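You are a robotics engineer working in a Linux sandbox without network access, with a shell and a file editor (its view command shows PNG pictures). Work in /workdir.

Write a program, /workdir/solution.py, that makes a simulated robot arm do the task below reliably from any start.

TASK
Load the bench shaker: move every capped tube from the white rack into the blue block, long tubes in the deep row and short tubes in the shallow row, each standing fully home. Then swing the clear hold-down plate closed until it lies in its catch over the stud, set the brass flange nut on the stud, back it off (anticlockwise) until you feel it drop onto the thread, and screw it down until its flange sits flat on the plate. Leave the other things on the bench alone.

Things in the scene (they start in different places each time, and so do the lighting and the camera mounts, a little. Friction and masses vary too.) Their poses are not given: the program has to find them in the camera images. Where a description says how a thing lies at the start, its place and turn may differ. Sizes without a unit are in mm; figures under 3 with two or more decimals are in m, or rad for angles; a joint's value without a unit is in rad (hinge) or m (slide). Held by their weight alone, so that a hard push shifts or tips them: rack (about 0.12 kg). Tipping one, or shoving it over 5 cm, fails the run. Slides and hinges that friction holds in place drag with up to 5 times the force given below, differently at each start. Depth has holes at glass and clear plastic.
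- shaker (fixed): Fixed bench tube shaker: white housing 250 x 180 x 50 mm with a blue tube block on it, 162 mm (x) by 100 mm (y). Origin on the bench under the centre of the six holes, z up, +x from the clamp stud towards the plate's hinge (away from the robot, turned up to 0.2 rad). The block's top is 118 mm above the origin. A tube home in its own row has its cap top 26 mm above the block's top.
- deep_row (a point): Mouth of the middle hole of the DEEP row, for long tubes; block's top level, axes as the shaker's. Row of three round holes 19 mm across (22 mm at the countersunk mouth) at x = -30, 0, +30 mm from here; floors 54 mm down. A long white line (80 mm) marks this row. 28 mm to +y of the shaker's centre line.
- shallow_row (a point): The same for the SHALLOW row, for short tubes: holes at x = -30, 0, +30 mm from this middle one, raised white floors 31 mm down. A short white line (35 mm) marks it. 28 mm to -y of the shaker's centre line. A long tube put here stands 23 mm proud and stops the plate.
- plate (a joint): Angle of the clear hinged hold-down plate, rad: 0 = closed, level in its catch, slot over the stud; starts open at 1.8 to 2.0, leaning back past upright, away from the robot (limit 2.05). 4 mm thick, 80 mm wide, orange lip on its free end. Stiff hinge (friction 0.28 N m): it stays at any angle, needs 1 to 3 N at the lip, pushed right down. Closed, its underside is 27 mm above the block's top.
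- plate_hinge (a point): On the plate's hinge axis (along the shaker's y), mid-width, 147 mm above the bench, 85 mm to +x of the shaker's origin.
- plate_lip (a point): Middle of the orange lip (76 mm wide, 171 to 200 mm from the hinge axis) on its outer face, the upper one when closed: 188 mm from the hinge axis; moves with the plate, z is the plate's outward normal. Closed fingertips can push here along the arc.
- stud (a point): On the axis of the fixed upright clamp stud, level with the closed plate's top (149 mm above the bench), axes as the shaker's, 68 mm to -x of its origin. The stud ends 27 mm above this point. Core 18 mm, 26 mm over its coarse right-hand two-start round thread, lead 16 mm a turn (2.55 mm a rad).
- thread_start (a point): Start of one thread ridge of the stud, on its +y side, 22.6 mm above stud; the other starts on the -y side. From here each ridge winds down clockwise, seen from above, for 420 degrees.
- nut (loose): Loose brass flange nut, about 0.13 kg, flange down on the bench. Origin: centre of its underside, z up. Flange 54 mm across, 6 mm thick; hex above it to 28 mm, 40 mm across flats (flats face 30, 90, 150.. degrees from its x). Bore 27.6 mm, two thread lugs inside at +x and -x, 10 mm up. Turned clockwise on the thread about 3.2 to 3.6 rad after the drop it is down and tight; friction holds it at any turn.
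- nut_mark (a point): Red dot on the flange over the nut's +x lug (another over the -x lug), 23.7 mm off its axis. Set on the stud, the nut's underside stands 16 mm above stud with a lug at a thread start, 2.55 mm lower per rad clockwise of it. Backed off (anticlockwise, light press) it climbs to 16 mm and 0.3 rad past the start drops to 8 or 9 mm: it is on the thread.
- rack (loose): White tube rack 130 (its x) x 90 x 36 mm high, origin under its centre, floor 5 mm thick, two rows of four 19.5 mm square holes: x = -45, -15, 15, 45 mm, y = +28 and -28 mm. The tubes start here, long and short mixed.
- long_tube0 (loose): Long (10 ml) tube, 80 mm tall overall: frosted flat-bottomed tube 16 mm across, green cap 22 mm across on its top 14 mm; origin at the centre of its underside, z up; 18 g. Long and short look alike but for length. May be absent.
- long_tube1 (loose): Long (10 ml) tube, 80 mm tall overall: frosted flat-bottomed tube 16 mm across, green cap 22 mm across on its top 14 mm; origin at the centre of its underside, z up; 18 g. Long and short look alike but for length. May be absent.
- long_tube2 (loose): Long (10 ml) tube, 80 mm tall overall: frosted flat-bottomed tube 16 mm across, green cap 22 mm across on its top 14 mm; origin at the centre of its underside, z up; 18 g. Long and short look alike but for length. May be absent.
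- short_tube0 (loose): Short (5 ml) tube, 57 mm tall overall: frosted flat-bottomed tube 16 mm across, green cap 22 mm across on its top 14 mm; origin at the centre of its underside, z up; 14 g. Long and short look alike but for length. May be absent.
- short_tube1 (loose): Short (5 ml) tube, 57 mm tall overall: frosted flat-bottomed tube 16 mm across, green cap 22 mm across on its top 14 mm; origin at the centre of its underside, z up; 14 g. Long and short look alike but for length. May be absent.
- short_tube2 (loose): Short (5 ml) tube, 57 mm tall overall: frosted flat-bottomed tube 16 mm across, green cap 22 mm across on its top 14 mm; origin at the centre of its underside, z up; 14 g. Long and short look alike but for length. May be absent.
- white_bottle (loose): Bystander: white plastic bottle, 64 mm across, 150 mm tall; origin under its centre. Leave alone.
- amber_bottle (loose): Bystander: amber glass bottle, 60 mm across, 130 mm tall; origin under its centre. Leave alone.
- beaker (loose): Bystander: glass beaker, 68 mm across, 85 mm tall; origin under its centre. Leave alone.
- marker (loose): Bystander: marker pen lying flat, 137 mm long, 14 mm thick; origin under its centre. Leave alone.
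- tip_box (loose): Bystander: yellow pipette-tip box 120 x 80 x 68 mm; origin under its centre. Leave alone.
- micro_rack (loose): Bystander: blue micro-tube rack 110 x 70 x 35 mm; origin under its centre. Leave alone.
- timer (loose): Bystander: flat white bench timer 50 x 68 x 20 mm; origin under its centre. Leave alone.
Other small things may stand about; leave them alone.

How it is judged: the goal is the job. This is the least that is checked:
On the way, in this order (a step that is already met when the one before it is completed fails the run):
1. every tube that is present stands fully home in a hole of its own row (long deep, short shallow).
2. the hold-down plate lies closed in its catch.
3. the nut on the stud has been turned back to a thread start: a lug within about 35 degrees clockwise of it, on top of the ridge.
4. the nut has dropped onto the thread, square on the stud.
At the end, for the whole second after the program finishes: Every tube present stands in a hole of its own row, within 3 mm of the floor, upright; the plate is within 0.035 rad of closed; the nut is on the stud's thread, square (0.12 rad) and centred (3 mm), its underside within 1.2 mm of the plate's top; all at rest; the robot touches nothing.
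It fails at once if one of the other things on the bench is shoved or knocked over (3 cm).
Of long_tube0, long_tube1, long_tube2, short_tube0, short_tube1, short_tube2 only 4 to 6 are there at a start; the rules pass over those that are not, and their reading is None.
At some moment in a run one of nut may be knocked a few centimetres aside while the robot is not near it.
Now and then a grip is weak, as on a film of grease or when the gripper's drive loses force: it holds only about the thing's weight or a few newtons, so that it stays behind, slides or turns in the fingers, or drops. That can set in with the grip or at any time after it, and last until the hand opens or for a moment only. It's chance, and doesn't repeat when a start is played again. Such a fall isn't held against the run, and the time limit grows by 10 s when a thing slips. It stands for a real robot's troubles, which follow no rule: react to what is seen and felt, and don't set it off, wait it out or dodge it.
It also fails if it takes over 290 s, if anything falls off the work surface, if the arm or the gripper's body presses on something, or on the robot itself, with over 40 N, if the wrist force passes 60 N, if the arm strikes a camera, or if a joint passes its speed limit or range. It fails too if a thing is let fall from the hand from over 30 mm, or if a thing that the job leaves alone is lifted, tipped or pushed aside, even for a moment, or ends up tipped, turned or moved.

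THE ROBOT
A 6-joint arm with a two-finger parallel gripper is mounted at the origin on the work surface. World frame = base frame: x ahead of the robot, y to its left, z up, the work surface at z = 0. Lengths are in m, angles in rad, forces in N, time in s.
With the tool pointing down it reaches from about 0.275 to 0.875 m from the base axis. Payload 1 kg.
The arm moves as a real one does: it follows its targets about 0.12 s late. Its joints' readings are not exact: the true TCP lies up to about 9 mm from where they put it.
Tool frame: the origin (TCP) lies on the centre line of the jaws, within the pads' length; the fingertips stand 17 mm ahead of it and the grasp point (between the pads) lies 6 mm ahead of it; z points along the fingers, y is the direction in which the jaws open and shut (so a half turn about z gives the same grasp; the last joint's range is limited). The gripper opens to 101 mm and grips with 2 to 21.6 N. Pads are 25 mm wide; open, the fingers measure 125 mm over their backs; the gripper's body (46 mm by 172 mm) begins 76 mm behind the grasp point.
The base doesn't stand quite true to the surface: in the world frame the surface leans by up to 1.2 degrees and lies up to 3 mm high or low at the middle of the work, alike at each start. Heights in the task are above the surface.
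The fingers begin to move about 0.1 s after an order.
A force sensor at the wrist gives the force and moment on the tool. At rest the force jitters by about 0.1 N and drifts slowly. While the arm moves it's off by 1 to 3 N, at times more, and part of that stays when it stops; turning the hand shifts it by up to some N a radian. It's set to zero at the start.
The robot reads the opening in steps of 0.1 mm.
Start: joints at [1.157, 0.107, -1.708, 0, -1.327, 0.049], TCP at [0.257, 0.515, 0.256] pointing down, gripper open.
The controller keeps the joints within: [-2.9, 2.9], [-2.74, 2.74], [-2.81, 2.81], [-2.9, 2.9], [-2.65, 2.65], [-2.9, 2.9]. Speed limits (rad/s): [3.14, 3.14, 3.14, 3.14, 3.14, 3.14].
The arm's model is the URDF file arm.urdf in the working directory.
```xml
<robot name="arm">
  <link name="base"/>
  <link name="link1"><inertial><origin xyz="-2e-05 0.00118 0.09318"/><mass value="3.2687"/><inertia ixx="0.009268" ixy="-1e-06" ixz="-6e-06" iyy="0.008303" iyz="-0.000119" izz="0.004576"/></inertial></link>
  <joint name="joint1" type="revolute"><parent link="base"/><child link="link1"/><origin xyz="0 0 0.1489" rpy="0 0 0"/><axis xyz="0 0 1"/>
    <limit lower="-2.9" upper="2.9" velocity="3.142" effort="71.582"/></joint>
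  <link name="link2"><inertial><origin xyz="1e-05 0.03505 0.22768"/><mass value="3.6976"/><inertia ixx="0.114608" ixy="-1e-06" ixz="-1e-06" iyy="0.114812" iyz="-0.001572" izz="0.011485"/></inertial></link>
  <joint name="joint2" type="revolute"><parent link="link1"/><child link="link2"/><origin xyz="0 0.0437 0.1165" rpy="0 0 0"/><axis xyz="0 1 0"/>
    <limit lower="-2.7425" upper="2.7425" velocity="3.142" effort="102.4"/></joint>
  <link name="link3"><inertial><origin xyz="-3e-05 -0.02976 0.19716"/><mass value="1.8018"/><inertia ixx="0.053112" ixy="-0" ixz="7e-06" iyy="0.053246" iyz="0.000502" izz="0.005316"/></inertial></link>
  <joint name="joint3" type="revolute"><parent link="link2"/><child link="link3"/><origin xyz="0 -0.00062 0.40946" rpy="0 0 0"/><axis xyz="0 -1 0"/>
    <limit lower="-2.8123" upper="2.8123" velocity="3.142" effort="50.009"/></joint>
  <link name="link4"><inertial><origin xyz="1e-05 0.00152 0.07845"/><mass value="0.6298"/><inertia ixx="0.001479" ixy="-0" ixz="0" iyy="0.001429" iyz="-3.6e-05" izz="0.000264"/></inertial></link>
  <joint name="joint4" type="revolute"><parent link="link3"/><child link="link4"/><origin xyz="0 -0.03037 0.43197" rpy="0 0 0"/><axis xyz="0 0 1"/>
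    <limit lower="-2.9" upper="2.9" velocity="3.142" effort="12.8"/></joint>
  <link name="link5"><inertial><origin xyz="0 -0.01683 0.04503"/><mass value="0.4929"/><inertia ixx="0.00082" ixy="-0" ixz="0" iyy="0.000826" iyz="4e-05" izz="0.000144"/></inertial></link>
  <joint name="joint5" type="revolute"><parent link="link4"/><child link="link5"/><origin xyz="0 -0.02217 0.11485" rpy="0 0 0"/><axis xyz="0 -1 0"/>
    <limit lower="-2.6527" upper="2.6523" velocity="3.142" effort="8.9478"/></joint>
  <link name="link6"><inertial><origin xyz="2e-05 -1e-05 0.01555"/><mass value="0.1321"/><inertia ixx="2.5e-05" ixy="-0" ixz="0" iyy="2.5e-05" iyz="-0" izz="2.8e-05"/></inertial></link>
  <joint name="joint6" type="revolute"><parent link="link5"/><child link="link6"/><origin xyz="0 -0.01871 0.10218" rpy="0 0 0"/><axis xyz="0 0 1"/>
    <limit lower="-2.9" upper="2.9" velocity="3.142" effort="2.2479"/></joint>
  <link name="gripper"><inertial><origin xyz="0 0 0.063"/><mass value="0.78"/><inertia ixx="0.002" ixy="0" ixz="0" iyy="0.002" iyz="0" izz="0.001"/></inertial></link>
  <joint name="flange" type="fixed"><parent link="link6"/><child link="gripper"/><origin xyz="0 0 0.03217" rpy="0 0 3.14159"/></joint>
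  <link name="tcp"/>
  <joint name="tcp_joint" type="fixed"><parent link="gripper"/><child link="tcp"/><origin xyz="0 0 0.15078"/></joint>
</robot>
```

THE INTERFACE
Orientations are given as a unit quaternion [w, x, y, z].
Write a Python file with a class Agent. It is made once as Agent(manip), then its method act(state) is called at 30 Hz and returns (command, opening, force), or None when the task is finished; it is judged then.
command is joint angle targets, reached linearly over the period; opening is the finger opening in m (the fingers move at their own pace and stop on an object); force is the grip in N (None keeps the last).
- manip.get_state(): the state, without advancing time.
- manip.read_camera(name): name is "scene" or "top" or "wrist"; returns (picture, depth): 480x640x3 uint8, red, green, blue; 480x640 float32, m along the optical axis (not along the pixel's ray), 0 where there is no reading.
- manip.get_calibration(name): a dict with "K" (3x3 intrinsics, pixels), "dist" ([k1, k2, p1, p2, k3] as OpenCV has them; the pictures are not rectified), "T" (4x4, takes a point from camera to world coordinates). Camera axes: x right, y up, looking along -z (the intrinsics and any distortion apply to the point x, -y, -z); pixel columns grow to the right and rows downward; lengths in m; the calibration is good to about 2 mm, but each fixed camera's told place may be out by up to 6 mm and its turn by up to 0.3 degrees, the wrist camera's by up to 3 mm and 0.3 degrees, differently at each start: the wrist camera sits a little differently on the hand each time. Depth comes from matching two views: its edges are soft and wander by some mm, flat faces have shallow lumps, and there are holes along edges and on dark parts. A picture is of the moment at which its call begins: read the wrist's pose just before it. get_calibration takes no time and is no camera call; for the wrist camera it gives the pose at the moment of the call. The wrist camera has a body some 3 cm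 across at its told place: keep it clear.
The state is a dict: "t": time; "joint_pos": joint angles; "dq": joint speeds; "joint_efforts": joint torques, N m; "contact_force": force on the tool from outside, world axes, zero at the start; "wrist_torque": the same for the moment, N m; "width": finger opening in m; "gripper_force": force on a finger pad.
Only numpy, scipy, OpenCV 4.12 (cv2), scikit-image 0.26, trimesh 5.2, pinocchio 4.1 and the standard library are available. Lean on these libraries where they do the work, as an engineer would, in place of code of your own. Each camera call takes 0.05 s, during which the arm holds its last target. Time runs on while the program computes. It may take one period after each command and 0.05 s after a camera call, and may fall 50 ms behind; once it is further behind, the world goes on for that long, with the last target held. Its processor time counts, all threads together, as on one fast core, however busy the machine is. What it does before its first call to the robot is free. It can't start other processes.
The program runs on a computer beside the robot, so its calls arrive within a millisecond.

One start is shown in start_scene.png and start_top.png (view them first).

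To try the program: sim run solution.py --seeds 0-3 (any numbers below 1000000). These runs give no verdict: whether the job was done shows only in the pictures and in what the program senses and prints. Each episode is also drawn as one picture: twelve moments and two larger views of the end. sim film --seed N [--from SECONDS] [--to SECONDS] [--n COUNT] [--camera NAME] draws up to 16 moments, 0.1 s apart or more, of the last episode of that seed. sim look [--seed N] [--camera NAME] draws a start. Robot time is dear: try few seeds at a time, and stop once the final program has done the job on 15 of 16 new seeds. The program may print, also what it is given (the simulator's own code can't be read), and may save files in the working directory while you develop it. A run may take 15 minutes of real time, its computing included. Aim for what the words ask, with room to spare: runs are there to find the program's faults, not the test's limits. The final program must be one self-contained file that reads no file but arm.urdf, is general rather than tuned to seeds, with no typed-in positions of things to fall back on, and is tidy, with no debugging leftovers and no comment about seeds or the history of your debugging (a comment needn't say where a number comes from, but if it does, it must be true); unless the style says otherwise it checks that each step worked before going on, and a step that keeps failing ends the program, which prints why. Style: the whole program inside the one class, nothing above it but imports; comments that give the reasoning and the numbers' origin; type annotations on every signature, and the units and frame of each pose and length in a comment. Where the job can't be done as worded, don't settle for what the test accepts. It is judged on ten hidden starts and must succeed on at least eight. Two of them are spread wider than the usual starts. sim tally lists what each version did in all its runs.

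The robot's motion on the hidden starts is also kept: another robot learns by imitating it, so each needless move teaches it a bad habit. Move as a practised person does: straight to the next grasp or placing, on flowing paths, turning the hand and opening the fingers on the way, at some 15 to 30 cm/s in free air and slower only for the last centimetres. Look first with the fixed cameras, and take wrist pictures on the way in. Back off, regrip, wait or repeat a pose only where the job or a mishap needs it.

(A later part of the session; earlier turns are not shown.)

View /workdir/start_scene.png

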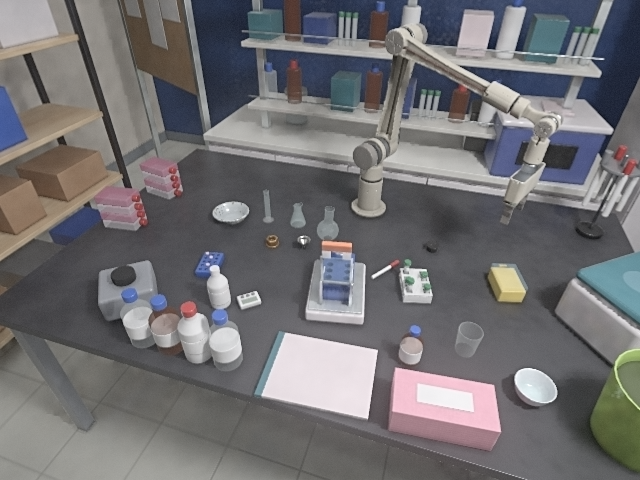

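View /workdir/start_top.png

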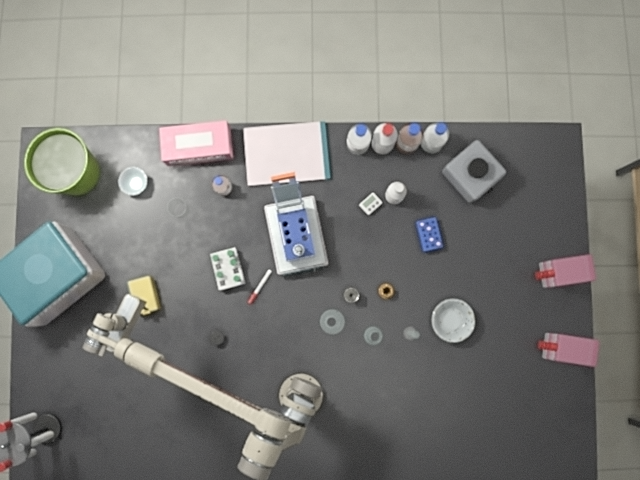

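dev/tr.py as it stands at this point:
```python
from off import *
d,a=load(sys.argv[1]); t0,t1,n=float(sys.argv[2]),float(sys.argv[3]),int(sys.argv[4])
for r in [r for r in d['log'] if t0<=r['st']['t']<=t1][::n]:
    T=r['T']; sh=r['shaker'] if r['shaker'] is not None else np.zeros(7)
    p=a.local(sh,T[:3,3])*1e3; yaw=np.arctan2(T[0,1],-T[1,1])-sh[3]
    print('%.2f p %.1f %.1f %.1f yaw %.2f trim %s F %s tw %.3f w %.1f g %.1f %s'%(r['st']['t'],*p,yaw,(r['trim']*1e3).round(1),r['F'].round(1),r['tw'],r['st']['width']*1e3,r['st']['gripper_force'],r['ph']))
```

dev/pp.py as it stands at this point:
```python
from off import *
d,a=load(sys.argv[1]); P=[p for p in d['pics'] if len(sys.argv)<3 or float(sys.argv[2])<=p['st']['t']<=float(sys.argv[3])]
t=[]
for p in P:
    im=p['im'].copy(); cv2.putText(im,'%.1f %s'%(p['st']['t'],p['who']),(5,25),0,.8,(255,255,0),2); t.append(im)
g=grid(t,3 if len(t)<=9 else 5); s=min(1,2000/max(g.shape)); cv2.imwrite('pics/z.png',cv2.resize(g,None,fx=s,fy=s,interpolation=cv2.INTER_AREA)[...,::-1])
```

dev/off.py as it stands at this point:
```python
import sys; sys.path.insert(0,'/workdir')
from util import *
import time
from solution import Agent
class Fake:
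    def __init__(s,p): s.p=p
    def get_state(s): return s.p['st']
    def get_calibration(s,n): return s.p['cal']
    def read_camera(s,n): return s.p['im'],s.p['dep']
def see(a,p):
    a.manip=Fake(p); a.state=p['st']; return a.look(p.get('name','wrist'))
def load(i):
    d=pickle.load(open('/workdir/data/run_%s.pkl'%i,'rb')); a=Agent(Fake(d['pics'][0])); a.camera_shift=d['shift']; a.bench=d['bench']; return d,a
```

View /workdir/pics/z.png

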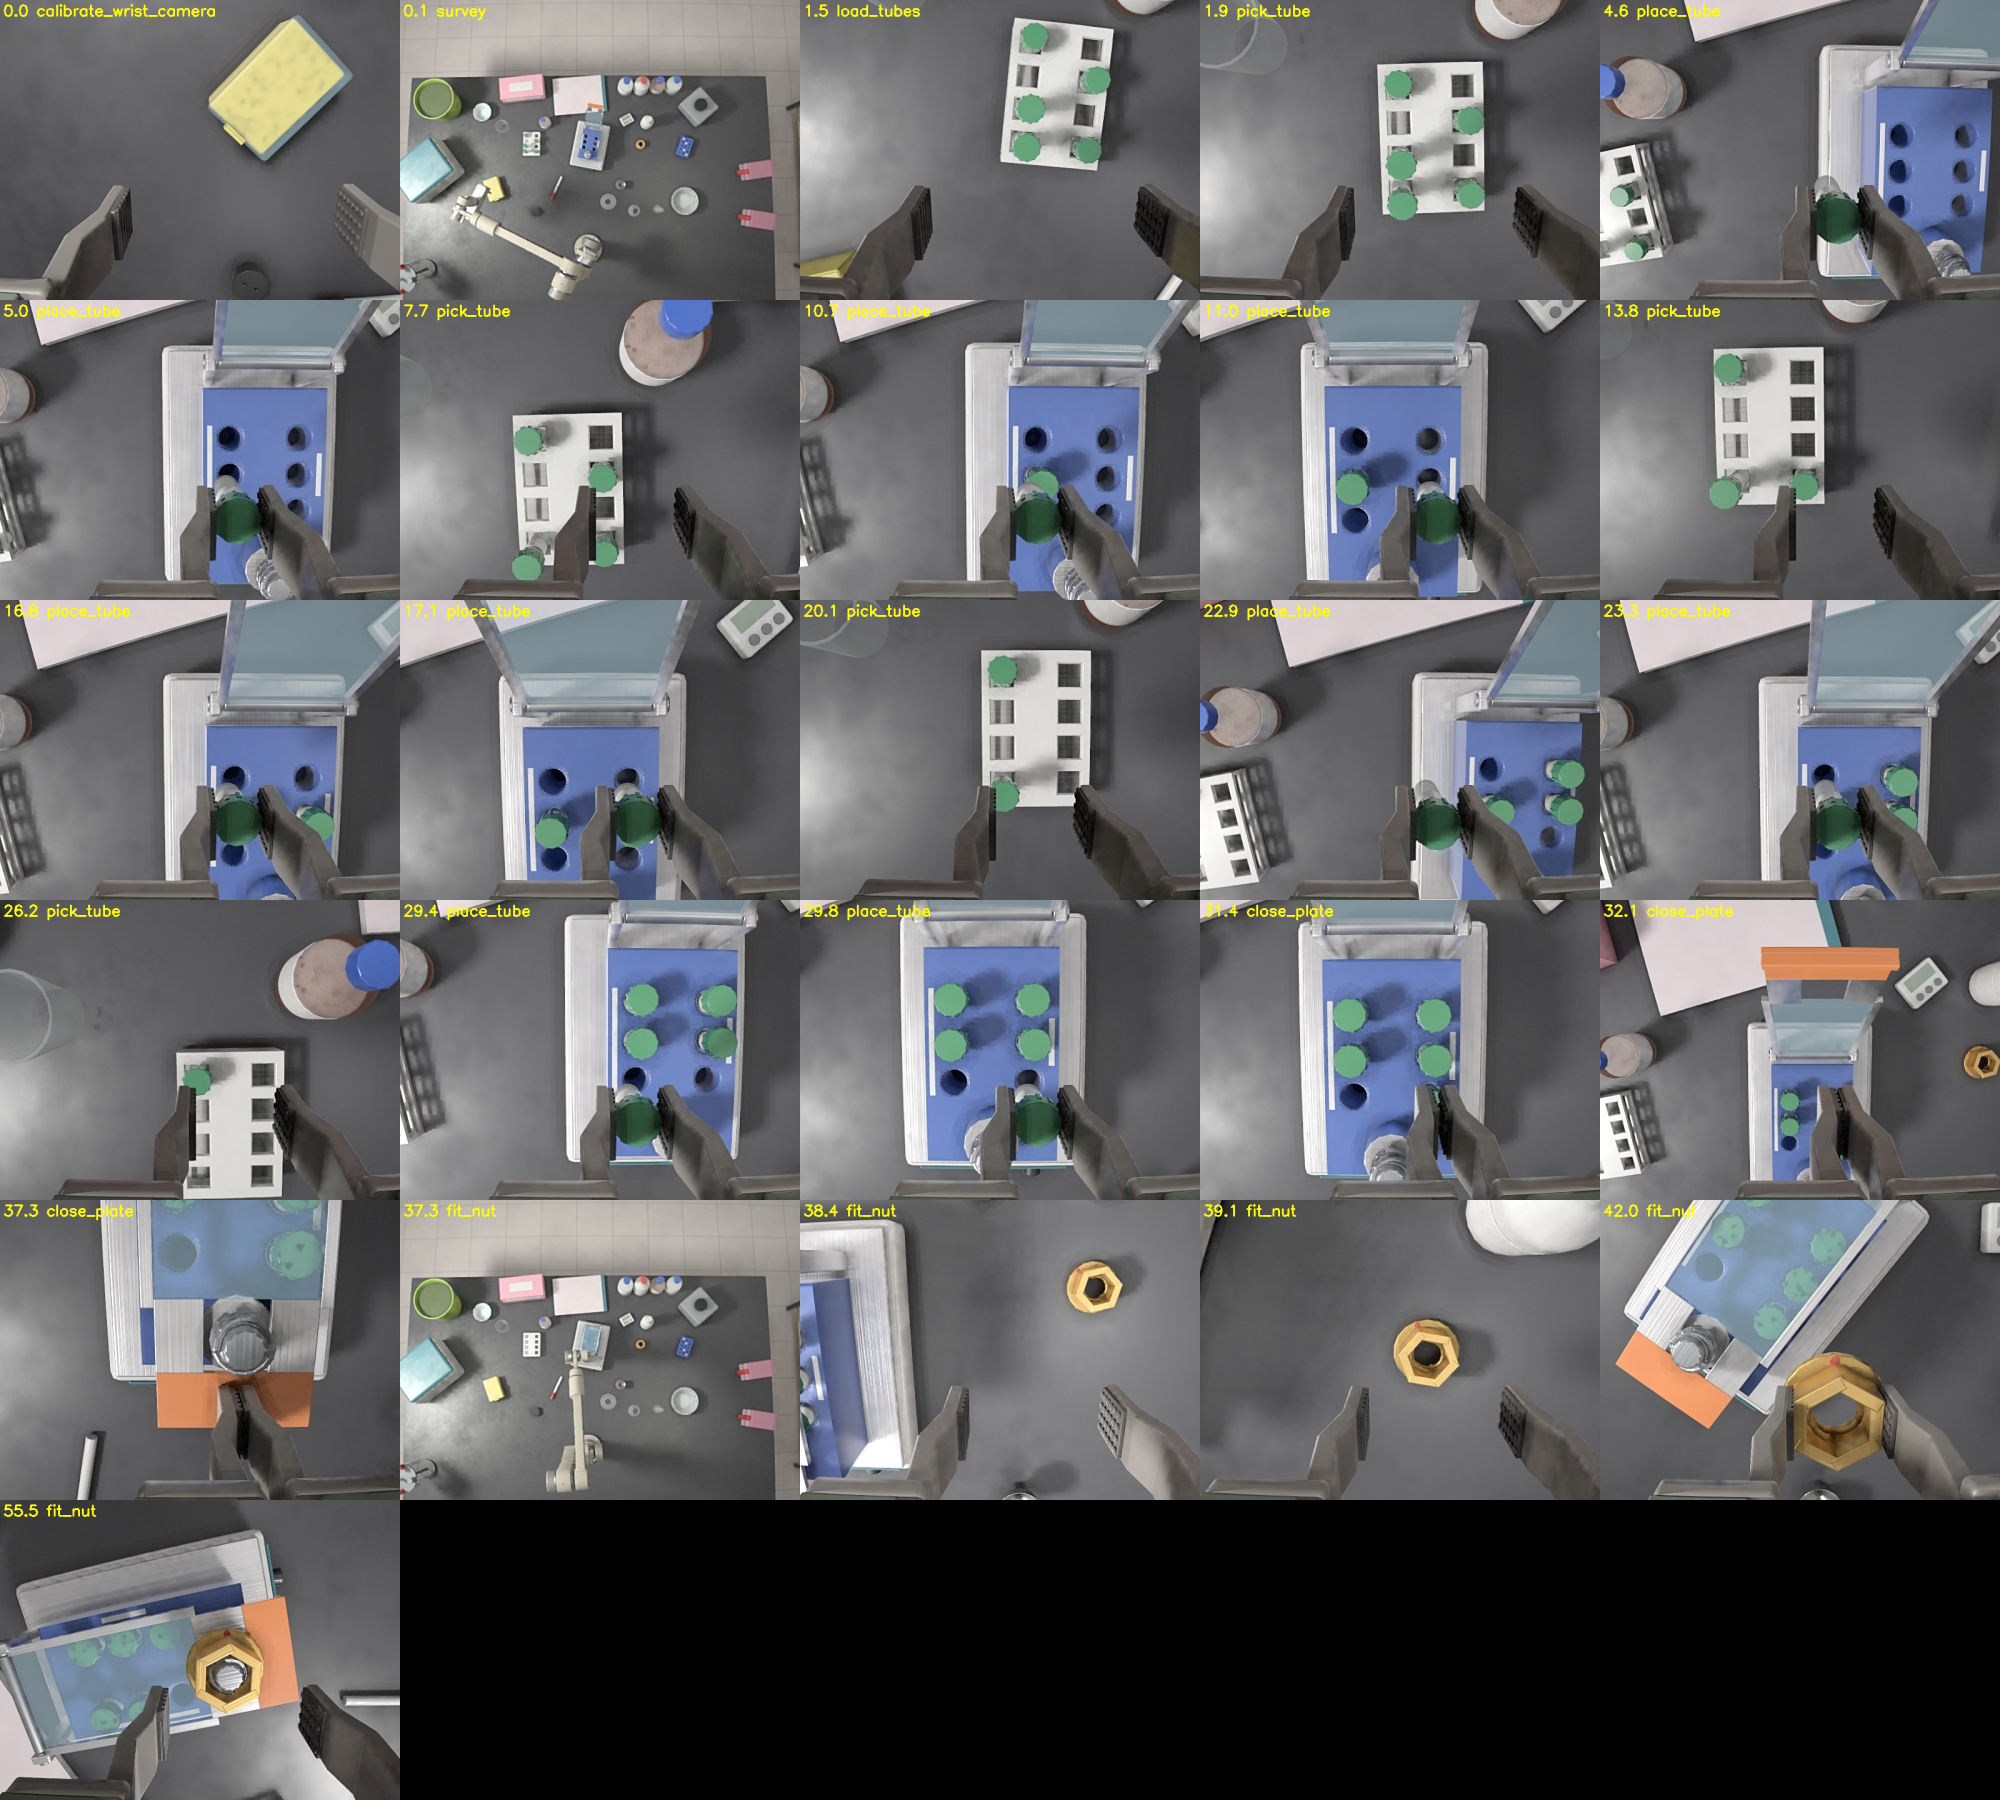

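```bash
cd /workdir; python3 dev/tr.py 778700866 35.3 37.6 3; python3 dev/tr.py 778548356 0 60 3 | grep -E "close_plate:52[1-4]"; python3 dev/tr.py 778548356 49.3 51 3; python3 dev/pp.py 778548356
cat > dev/t2.py <<'E'
from off import *
for i in sys.argv[1:]:
  d,a=load(i); a.tilt=.17
  for p in d['pics']:
    if p['who']=='place_tube':
        v=see(a,p); a.shaker=p['shaker']; ok=a.refine_shaker(v); c,pi=a.held_cap(v); print('%.1f'%p['st']['t'],ok,a.shaker,c*1e3,'%.3f'%pi)
E
python3 dev/t2.py 778700866 778548356
```

View /workdir/pics/z.png

```text
35.30 p -102.3 0.4 180.5 yaw 0.00 trim [0. 0. 0.] F [ 1.1 -1.   0.9] tw 0.018 w 0.5 g 0.6 close_plate:521/move:148
35.40 p -102.4 0.4 179.2 yaw 0.00 trim [0. 0. 0.] F [ 0.9 -1.   1.2] tw 0.023 w 0.5 g 0.6 close_plate:521/move:148
35.50 p -102.5 0.4 177.5 yaw 0.00 trim [0. 0. 0.] F [ 0.5 -1.2  1.2] tw 0.024 w 0.5 g 0.6 close_plate:521/move:148
35.60 p -102.6 0.4 175.9 yaw 0.00 trim [0. 0. 0.] F [ 0.7 -1.   1.2] tw 0.027 w 0.5 g 0.6 close_plate:521/move:148
35.70 p -102.7 0.4 174.3 yaw 0.00 trim [0. 0. 0.] F [ 0.6 -0.7  1.1] tw 0.024 w 0.5 g 0.6 close_plate:521/move:148
35.80 p -102.7 0.3 172.7 yaw 0.00 trim [0. 0. 0.] F [ 0.7 -0.5  1. ] tw 0.017 w 0.5 g 0.6 close_plate:521/move:148
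35.90 p -102.8 0.3 171.1 yaw 0.00 trim [0. 0. 0.] F [ 0.6 -0.3  1.3] tw 0.023 w 0.5 g 0.6 close_plate:521/move:148
36.00 p -102.8 0.3 169.6 yaw -0.00 trim [0. 0. 0.] F [ 0.7 -0.2  1.4] tw 0.016 w 0.5 g 0.6 close_plate:521/move:148
36.10 p -102.8 0.3 168.1 yaw -0.00 trim [0. 0. 0.] F [0.9 0.1 1.3] tw 0.018 w 0.5 g 0.6 close_plate:521/move:148
36.20 p -102.8 0.3 166.6 yaw 0.00 trim [0. 0. 0.] F [0.8 0.  1.2] tw 0.027 w 0.5 g 0.6 close_plate:521/move:148
36.30 p -102.7 0.3 166.0 yaw 0.00 trim [0. 0. 0.] F [0.1 0.3 1.7] tw 0.011 w 0.5 g 0.9 close_plate:522/settle:156
36.40 p -102.7 0.3 166.0 yaw 0.00 trim [0. 0. 0.] F [-1.3  0.6  6. ] tw 0.013 w 0.5 g 3.4 close_plate:522/settle:156
36.50 p -102.7 0.3 165.9 yaw 0.00 trim [0. 0. 0.] F [-2.3  0.7  8.4] tw 0.012 w 0.5 g 4.4 close_plate:522/settle:156
36.60 p -102.7 0.3 165.9 yaw 0.00 trim [0. 0. 0.] F [-2.7  0.8  9.3] tw 0.011 w 0.5 g 4.7 close_plate:522/settle:156
36.70 p -102.7 0.3 165.9 yaw 0.00 trim [0. 0. 0.] F [-2.9  0.7  9.4] tw 0.010 w 0.5 g 4.8 close_plate:522/settle:156
36.80 p -102.7 0.3 165.9 yaw 0.00 trim [0. 0. 0.] F [-2.9  0.7  9.4] tw 0.007 w 0.5 g 4.8 close_plate:522/settle:156
36.90 p -102.7 0.3 165.9 yaw 0.00 trim [0. 0. 0.] F [-2.9  0.7  9.4] tw 0.016 w 0.5 g 4.8 close_plate:522/settle:156
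37.00 p -102.7 0.3 165.9 yaw 0.00 trim [0. 0. 0.] F [-2.9  0.8  9.4] tw 0.008 w 0.5 g 4.8 close_plate:522/settle:156
37.10 p -102.7 0.3 165.9 yaw 0.00 trim [0. 0. 0.] F [-2.6  0.7  9.3] tw 0.014 w 0.5 g 4.6 close_plate:524/move:148
37.20 p -102.7 0.3 166.0 yaw 0.00 trim [0. 0. 0.] F [-0.5  0.3  4.2] tw 0.010 w 0.5 g 1.7 close_plate:524/move:148
37.40 p -103.8 -0.2 177.5 yaw 0.00 trim [0. 0. 0.] F [ 1.3 -0.5  0.2] tw 0.023 w 0.5 g 0.0 fit_nut:532/move:148
37.50 p -106.7 -1.3 187.4 yaw 0.00 trim [0. 0. 0.] F [ 1.  -0.3 -3.2] tw 0.013 w 2.1 g 0.0 fit_nut:532/move:148
37.60 p -97.0 -6.9 215.8 yaw 0.00 trim [0. 0. 0.] F [-0.2  0.4  0.2] tw 0.025 w 13.7 g 0.0 fit_nut:532/move:148
31.05 p -85.4 0.5 239.7 yaw 0.00 trim [0. 0. 0.] F [2.9 2.6 3.5] tw 0.025 w 0.5 g 2.2 close_plate:521/move:148
31.15 p -92.5 0.5 217.7 yaw 0.00 trim [0. 0. 0.] F [3.7 2.9 2.6] tw 0.009 w 0.5 g 2.1 close_plate:521/move:148
31.25 p -97.0 0.2 199.0 yaw 0.00 trim [0. 0. 0.] F [4.2 3.3 3.7] tw 0.001 w 0.5 g 2.1 close_plate:521/move:148
31.35 p -100.6 -0.5 186.1 yaw 0.00 trim [0. 0. 0.] F [4.2 2.3 3.5] tw 0.006 w 0.5 g 2.0 close_plate:521/move:148
31.45 p -101.5 -0.6 181.3 yaw 0.00 trim [0. 0. 0.] F [3.9 1.7 4.1] tw -0.001 w 0.5 g 2.0 close_plate:521/move:148
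31.55 p -101.6 -0.6 179.8 yaw -0.00 trim [0. 0. 0.] F [3.7 1.9 4.4] tw -0.006 w 0.5 g 2.0 close_plate:521/move:148
31.65 p -101.7 -0.6 178.0 yaw -0.00 trim [0. 0. 0.] F [3.8 2.  4.1] tw -0.003 w 0.5 g 2.0 close_plate:521/move:148
31.75 p -101.8 -0.6 176.4 yaw -0.00 trim [0. 0. 0.] F [3.9 1.8 4.3] tw 0.001 w 0.5 g 2.0 close_plate:521/move:148
31.85 p -101.9 -0.6 174.8 yaw -0.00 trim [0. 0. 0.] F [4.  2.  4.5] tw -0.000 w 0.5 g 2.0 close_plate:521/move:148
31.95 p -102.0 -0.6 173.2 yaw -0.00 trim [0. 0. 0.] F [4.5 2.  4.2] tw -0.004 w 0.5 g 2.0 close_plate:521/move:148
32.05 p -102.6 -0.7 171.4 yaw -0.00 trim [0. 0. 0.] F [4.1 1.4 4.2] tw 0.008 w 0.5 g 2.0 close_plate:521/move:148
32.15 p -102.7 -0.7 169.8 yaw -0.00 trim [0. 0. 0.] F [4.3 1.1 4.1] tw -0.001 w 0.5 g 2.0 close_plate:521/move:148
32.25 p -102.7 -0.7 168.3 yaw -0.00 trim [0. 0. 0.] F [3.9 0.7 4.5] tw 0.007 w 0.5 g 2.0 close_plate:521/move:148
32.35 p -102.7 -0.7 166.8 yaw 0.00 trim [0. 0. 0.] F [4.1 0.6 4.6] tw 0.008 w 0.5 g 2.0 close_plate:521/move:148
32.45 p -102.9 -0.6 166.4 yaw 0.00 trim [0. 0. 0.] F [3.5 0.9 7.8] tw 0.004 w 0.5 g 3.1 close_plate:522/settle:156
32.55 p -102.9 -0.6 166.3 yaw 0.00 trim [0. 0. 0.] F [1.9 0.9 9.9] tw 0.010 w 0.5 g 4.9 close_plate:522/settle:156
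32.65 p -102.9 -0.6 166.3 yaw 0.00 trim [0. 0. 0.] F [ 1.   1.1 11.8] tw 0.004 w 0.5 g 5.8 close_plate:522/settle:156
32.75 p -102.9 -0.6 166.3 yaw 0.00 trim [0. 0. 0.] F [ 0.6  1.1 12.7] tw 0.000 w 0.5 g 6.1 close_plate:522/settle:156
32.85 p -102.9 -0.6 166.3 yaw 0.00 trim [0. 0. 0.] F [ 0.6  1.1 12.8] tw -0.000 w 0.5 g 6.1 close_plate:522/settle:156
32.95 p -102.9 -0.6 166.3 yaw 0.00 trim [0. 0. 0.] F [ 0.5  1.1 12.8] tw -0.000 w 0.5 g 6.1 close_plate:522/settle:156
33.05 p -102.9 -0.6 166.3 yaw 0.00 trim [0. 0. 0.] F [ 0.6  1.  12.9] tw 0.004 w 0.5 g 6.1 close_plate:522/settle:156
33.15 p -102.8 -0.6 166.3 yaw 0.00 trim [0. 0. 0.] F [ 0.5  1.1 12.8] tw 0.002 w 0.5 g 6.1 close_plate:522/settle:156
33.25 p -102.9 -0.6 166.3 yaw 0.00 trim [0. 0. 0.] F [ 0.7  1.1 12.6] tw 0.007 w 0.5 g 5.9 close_plate:524/move:148
33.35 p -102.9 -0.6 166.4 yaw 0.00 trim [0. 0. 0.] F [3.1 0.6 6.7] tw -0.015 w 0.5 g 2.6 close_plate:524/move:148
49.30 p -67.0 -0.2 178.0 yaw -0.80 trim [ 0.5  0.1 -8.2] F [-1.1 -0.2  0.8] tw -0.038 w 39.9 g 21.6 fit_nut:564/move:148
49.40 p -67.0 -0.2 177.8 yaw -0.88 trim [ 0.5  0.1 -8.3] F [-1.2  0.2  0.4] tw -0.030 w 39.9 g 21.6 fit_nut:564/move:148
49.50 p -67.0 -0.2 177.6 yaw -0.96 trim [ 0.5  0.1 -8.3] F [-1.5  0.1  0.7] tw -0.027 w 39.9 g 21.6 fit_nut:564/move:148
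49.60 p -67.0 -0.2 177.4 yaw -1.04 trim [ 0.4  0.1 -8.3] F [-1.9  0.5  0.8] tw -0.033 w 39.9 g 21.6 fit_nut:564/move:148
49.70 p -67.0 -0.2 177.2 yaw -1.12 trim [ 0.4  0.1 -8.4] F [-1.5 -0.5  0.1] tw -0.044 w 39.9 g 21.6 fit_nut:564/move:148
49.80 p -67.0 -0.2 177.0 yaw -1.20 trim [ 0.3  0.1 -8.4] F [-1.4  0.   0.8] tw -0.047 w 39.9 g 21.6 fit_nut:564/move:148
49.90 p -67.1 -0.2 176.8 yaw -1.28 trim [ 0.3  0.1 -8.4] F [-1.4  0.5  1.3] tw -0.047 w 39.9 g 21.6 fit_nut:564/move:148
50.00 p -67.1 -0.2 176.6 yaw -1.36 trim [ 0.3  0.1 -8.4] F [-1.6  0.7  1.2] tw -0.051 w 39.9 g 21.6 fit_nut:564/move:148
50.10 p -67.2 -0.2 176.3 yaw -1.44 trim [ 0.3  0.1 -8.4] F [-1.2  0.8  0.8] tw -0.055 w 39.9 g 21.6 fit_nut:564/move:148
50.20 p -67.2 -0.2 176.1 yaw -1.52 trim [ 0.2  0.1 -8.4] F [-1.3  0.5  0.8] tw -0.056 w 39.9 g 21.6 fit_nut:564/move:148
50.30 p -67.0 -0.2 176.0 yaw -1.60 trim [ 0.2  0.1 -8.4] F [-1.3  0.5  0.7] tw -0.049 w 39.9 g 21.6 fit_nut:564/move:148
50.40 p -67.0 -0.4 176.0 yaw -1.68 trim [ 0.2  0.1 -8.4] F [-1.5  0.4  1.7] tw -0.055 w 39.9 g 21.6 fit_nut:564/move:148
50.50 p -67.0 -0.5 176.0 yaw -1.76 trim [ 0.2  0.1 -8.3] F [-1.4  0.2  1.9] tw -0.048 w 39.9 g 21.6 fit_nut:564/move:148
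50.60 p -67.0 -0.5 176.0 yaw -1.82 trim [0. 0. 0.] F [-1.5  0.5  1.9] tw -0.070 w 39.9 g 21.6 fit_nut:567/release:201/wait:162
50.70 p -67.2 -0.5 175.7 yaw -1.80 trim [0. 0. 0.] F [-1.2  0.9  1.1] tw -0.067 w 44.7 g 0.0 fit_nut:568/move:148
50.80 p -67.5 -0.5 175.8 yaw -1.80 trim [0. 0. 0.] F [-1.4  0.7  1.1] tw -0.059 w 57.7 g 0.0 fit_nut:568/move:148
50.90 p -67.4 -0.5 176.2 yaw -1.79 trim [0. 0. 0.] F [-1.1  0.9  1.2] tw -0.060 w 63.2 g 0.0 fit_nut:568/move:148
51.00 p -68.2 -0.2 178.4 yaw -1.79 trim [0. 0. 0.] F [-1.3  1.   0.8] tw -0.059 w 63.9 g 0.0 fit_nut:568/move:148
4.6 True [ 0.5754 -0.0154  0.003  -0.2026  0.      0.0043 -0.0283] [ 1.0185 -0.7499  2.0906] 0.167
5.0 True [ 0.5754 -0.0159  0.0034 -0.2009  0.      0.0038 -0.0283] [ 0.2959 -0.4022  2.009 ] 0.165
10.7 True [ 0.5755 -0.0159  0.0034 -0.2035  0.      0.0039 -0.0282] [ 0.489  -0.3747  1.5289] 0.175
11.0 True [ 0.5756 -0.0165  0.0037 -0.2029  0.      0.0022 -0.0282] [ 0.7191 -0.44    1.5488] 0.173
16.8 True [ 0.5754 -0.016   0.0032 -0.1999  0.      0.0027 -0.0283] [-0.399  -0.755   1.6393] 0.172
17.1 True [ 0.5753 -0.0165  0.0035 -0.2028  0.      0.0014 -0.0288] [ 0.4026 -0.7574  1.7551] 0.171
22.9 False [ 0.5753 -0.0165  0.0035 -0.2028  0.      0.0014 -0.0288] [-2.1749 -0.4362  1.2146] 0.170
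23.3 False [ 0.5753 -0.0165  0.0035 -0.2028  0.      0.0014 -0.0288] [-2.5782 -0.2821  1.1559] 0.173
29.4 True [ 0.5754 -0.0158  0.0036 -0.2012  0.      0.003  -0.029 ] [-0.5847 -0.9701  1.8382] 0.166
29.8 True [ 0.5755 -0.0165  0.004  -0.2009  0.      0.002  -0.0286] [-0.6414 -0.8834  1.7943] 0.173
4.5 True [ 0.5729 -0.0412  0.0036  0.1574  0.      0.0006 -0.0267] [ 1.1894 -0.1265  1.9136] 0.164
4.8 True [ 0.5732 -0.0418  0.0037  0.1589  0.     -0.0002 -0.0266] [ 1.0257 -0.2803  1.8829] 0.165
10.9 False [ 0.5732 -0.0418  0.0037  0.1589  0.     -0.0002 -0.0266] [2.3915 0.1735 1.8599] 0.164
11.2 False [ 0.5732 -0.0418  0.0037  0.1589  0.     -0.0002 -0.0266] [ 2.5439 -0.0474  1.9039] 0.171
18.1 True [ 0.5732 -0.0416  0.0036  0.1583  0.      0.0006 -0.0269] [ 0.5973 -0.1588  2.0005] 0.170
18.5 True [ 0.5732 -0.0423  0.0035  0.1584  0.     -0.0013 -0.0265] [ 1.2087 -0.414   2.0919] 0.165
25.6 True [ 0.5733 -0.0418  0.0034  0.1571  0.     -0.0001 -0.0269] [ 0.1741 -0.3726  1.5873] 0.171
25.9 True [ 0.5732 -0.0422  0.0033  0.1587  0.     -0.0017 -0.0273] [-0.7598 -0.2258  1.4038] 0.171
```

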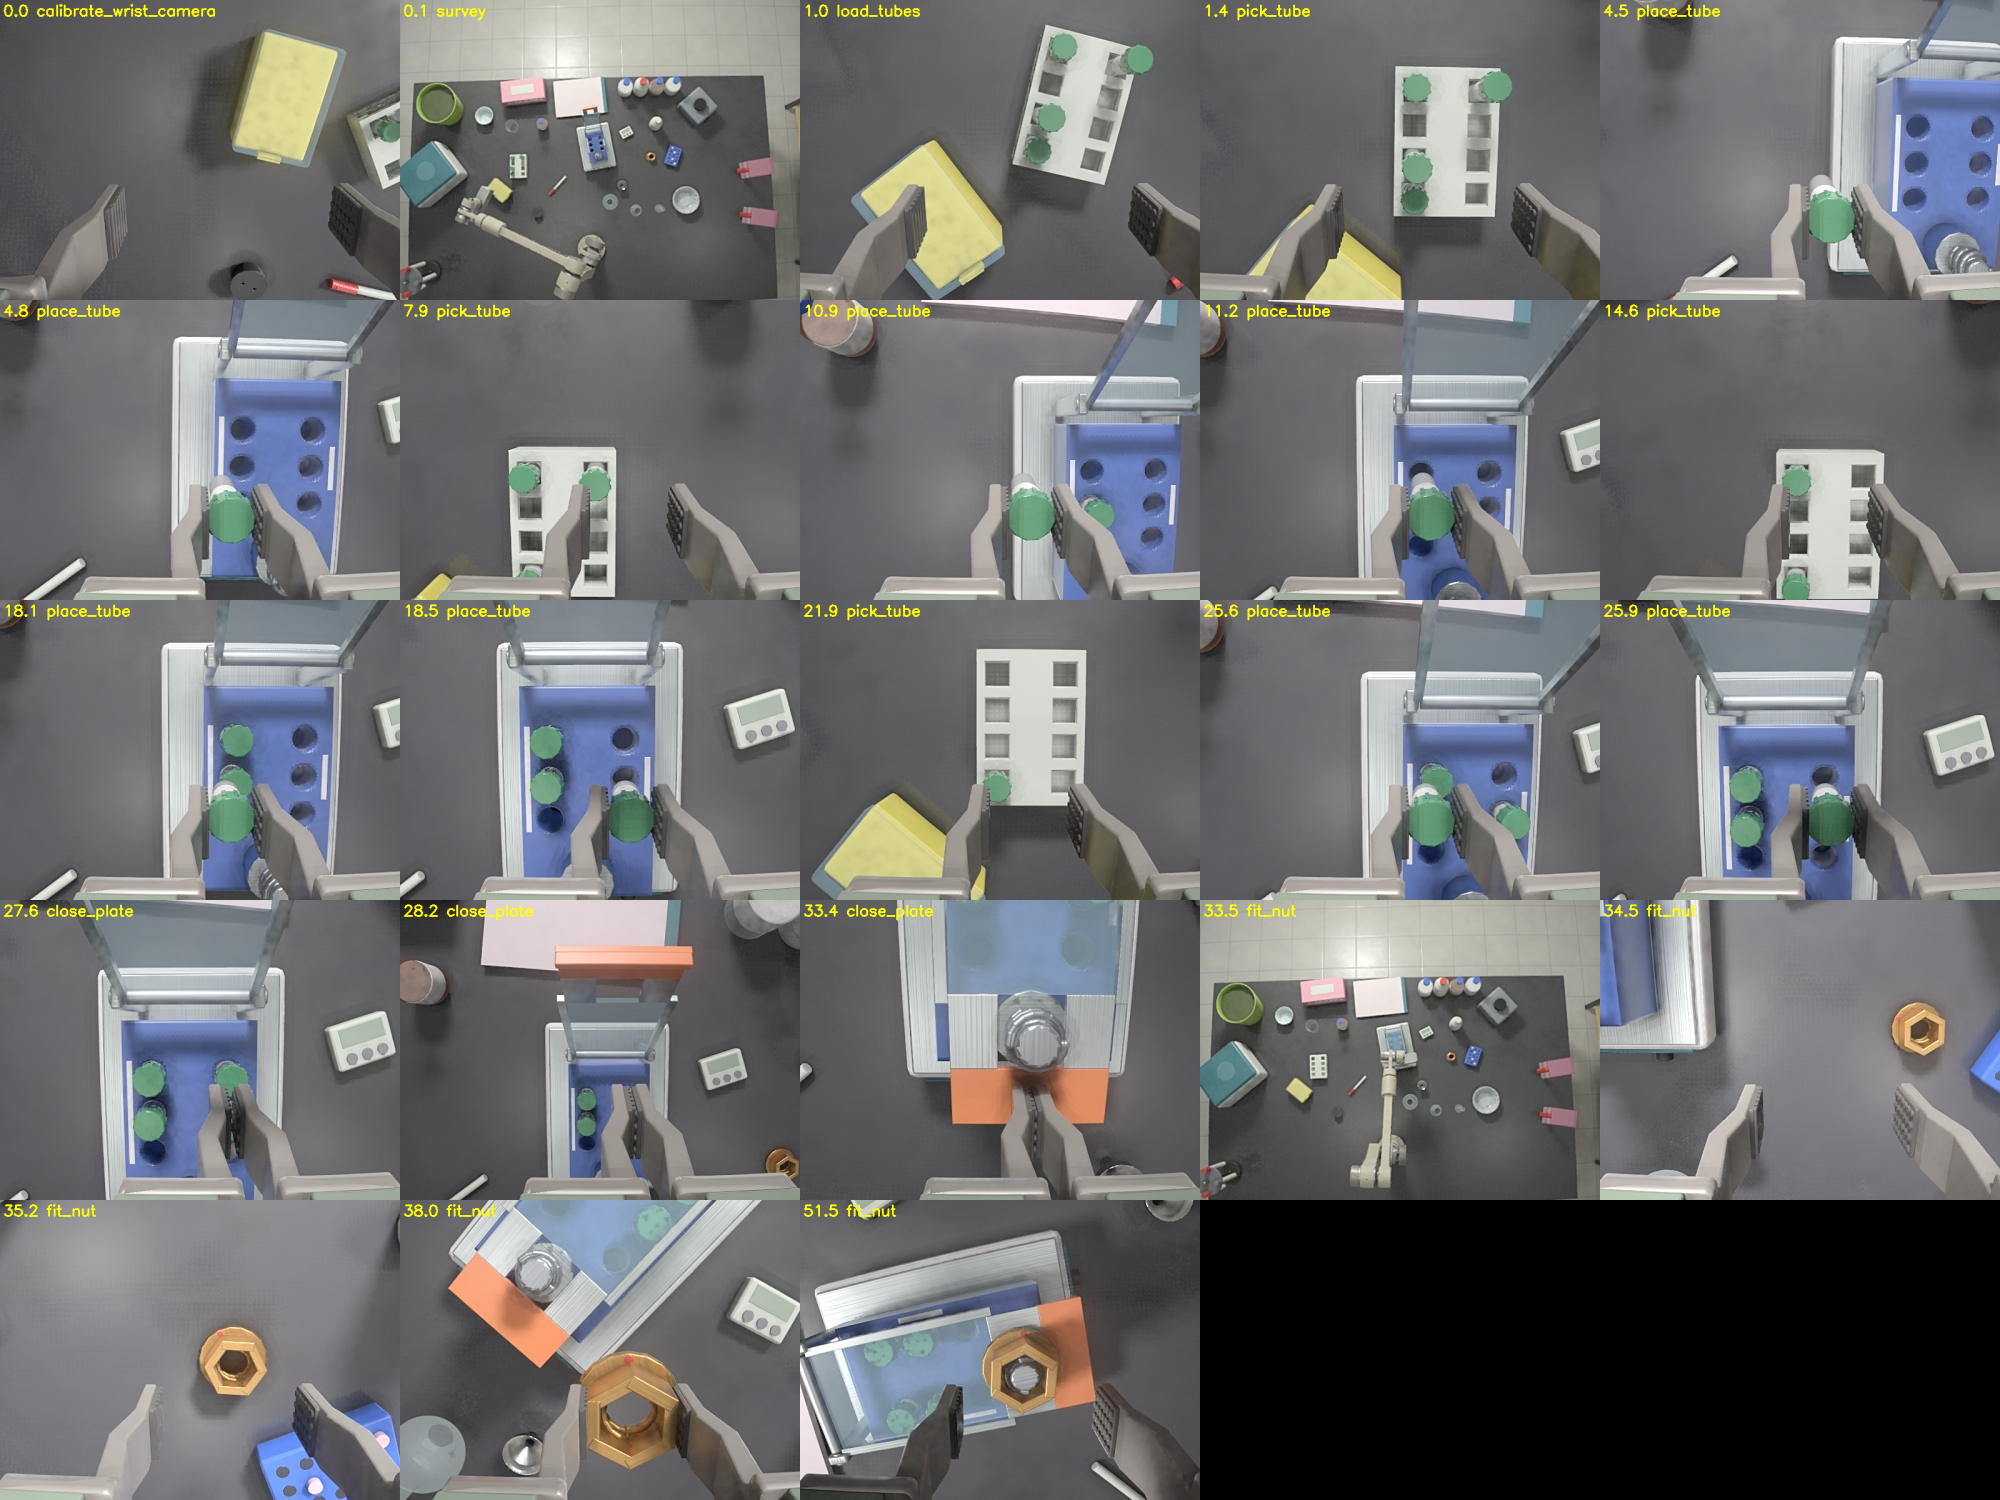

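```bash
cd /workdir; cat > dev/t3.py <<'E'
from off import *
t=[]
for i in ('778700866','778548356'):
  d,a=load(i)
  for p in d['pics']:
    if p['who']=='place_tube':
        v=see(a,p); hand=np.r_[v.tool[:3,3],p['shaker'][3:]]; hand[3]=np.arctan2(v.tool[0,1],-v.tool[1,1])
        C=a.cloud(v,hand); g=a.coloured(v,a.GREEN)&v.valid&(np.hypot(C[...,0],C[...,1])<.02)&(abs(C[...,2])<.02)
        top=np.percentile(C[g][:,2],75); o=[]
        for band in (.001,.002,.003):
            f=g&(abs(C[...,2]-top)<band); h=cv2.convexHull((a.project(v,f,hand,np.median(C[f][:,2]))*1e3).astype('f')); m=cv2.moments(h); o+=[m['m10']/m['m00'],m['m01']/m['m00'],np.sqrt(m['m00']/np.pi)]
        q=a.project(v,g,hand,np.median(C[f][:,2]))*1e3
        print('%.1f'%p['st']['t'],np.round(o,2),'rear %.2f'%(np.percentile(q[:,0],.5)+10.5))
    if (p['who']=='place_tube' and len(t)%3==0 and len(t)<6) or (p['who']=='pick_tube' and len(t)%3 and len(t)<6):
        z=cv2.applyColorMap(np.clip((p['dep']-.12)/.25*255,0,255).astype(np.uint8),cv2.COLORMAP_TURBO); z[p['dep']==0]=0
        t.append(cv2.resize(np.hstack([p['im'][200:480,150:480,::-1],z[200:480,150:480]]),None,fx=1.5,fy=1.5))
cv2.imwrite('pics/z.png',grid(t,2))
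E
python3 dev/t3.py
```

View /workdir/pics/z.png

```text
4.6 [ 0.7   0.28 10.3   0.87  0.31 10.47  0.96  0.32 10.57] rear 1.00
5.0 [ 0.66  0.11 10.1   0.83  0.09 10.28  0.95  0.14 10.38] rear 0.99
10.7 [ 0.8   0.19 10.09  0.95  0.17 10.24  1.06  0.12 10.33] rear 1.47
11.0 [ 0.82  0.07 10.16  0.97  0.23 10.38  1.11  0.25 10.46] rear 1.20
16.8 [-0.07  0.1  10.18  0.09  0.14 10.34  0.28  0.21 10.49] rear 0.20
17.1 [ 0.1   0.41 10.22  0.25  0.34 10.39  0.37  0.3  10.5 ] rear 0.21
22.9 [-2.14  0.15 10.21 -1.98  0.07 10.41 -1.86  0.18 10.56] rear -1.86
23.3 [-2.12  0.2  10.14 -1.96  0.09 10.34 -1.77  0.09 10.48] rear -1.81
29.4 [-0.61  0.14 10.15 -0.48  0.11 10.27 -0.31  0.16 10.43] rear -0.15
29.8 [-0.52  0.35 10.08 -0.37  0.34 10.3  -0.25  0.3  10.43] rear -0.14
4.5 [ 0.8   0.09 10.43  0.9   0.11 10.63  1.05  0.04 10.76] rear 1.40
4.8 [ 0.98  0.22 10.38  1.05  0.16 10.57  1.2   0.12 10.72] rear 1.35
10.9 [ 2.47 -0.12 10.55  2.52 -0.12 10.7   2.64 -0.08 10.82] rear 2.38
11.2 [ 2.33  0.01 10.46  2.55 -0.09 10.68  2.73 -0.1  10.79] rear 2.65
18.1 [ 1.09  0.05 10.36  1.23  0.04 10.54  1.39 -0.04 10.69] rear 1.59
18.5 [ 1.14  0.15 10.16  1.26  0.12 10.37  1.47  0.12 10.56] rear 1.60
25.6 [-0.38  0.24 10.37 -0.22  0.18 10.56 -0.12  0.15 10.65] rear -0.34
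25.9 [-0.45  0.18 10.24 -0.25  0.26 10.5  -0.17  0.25 10.65] rear -0.05
```

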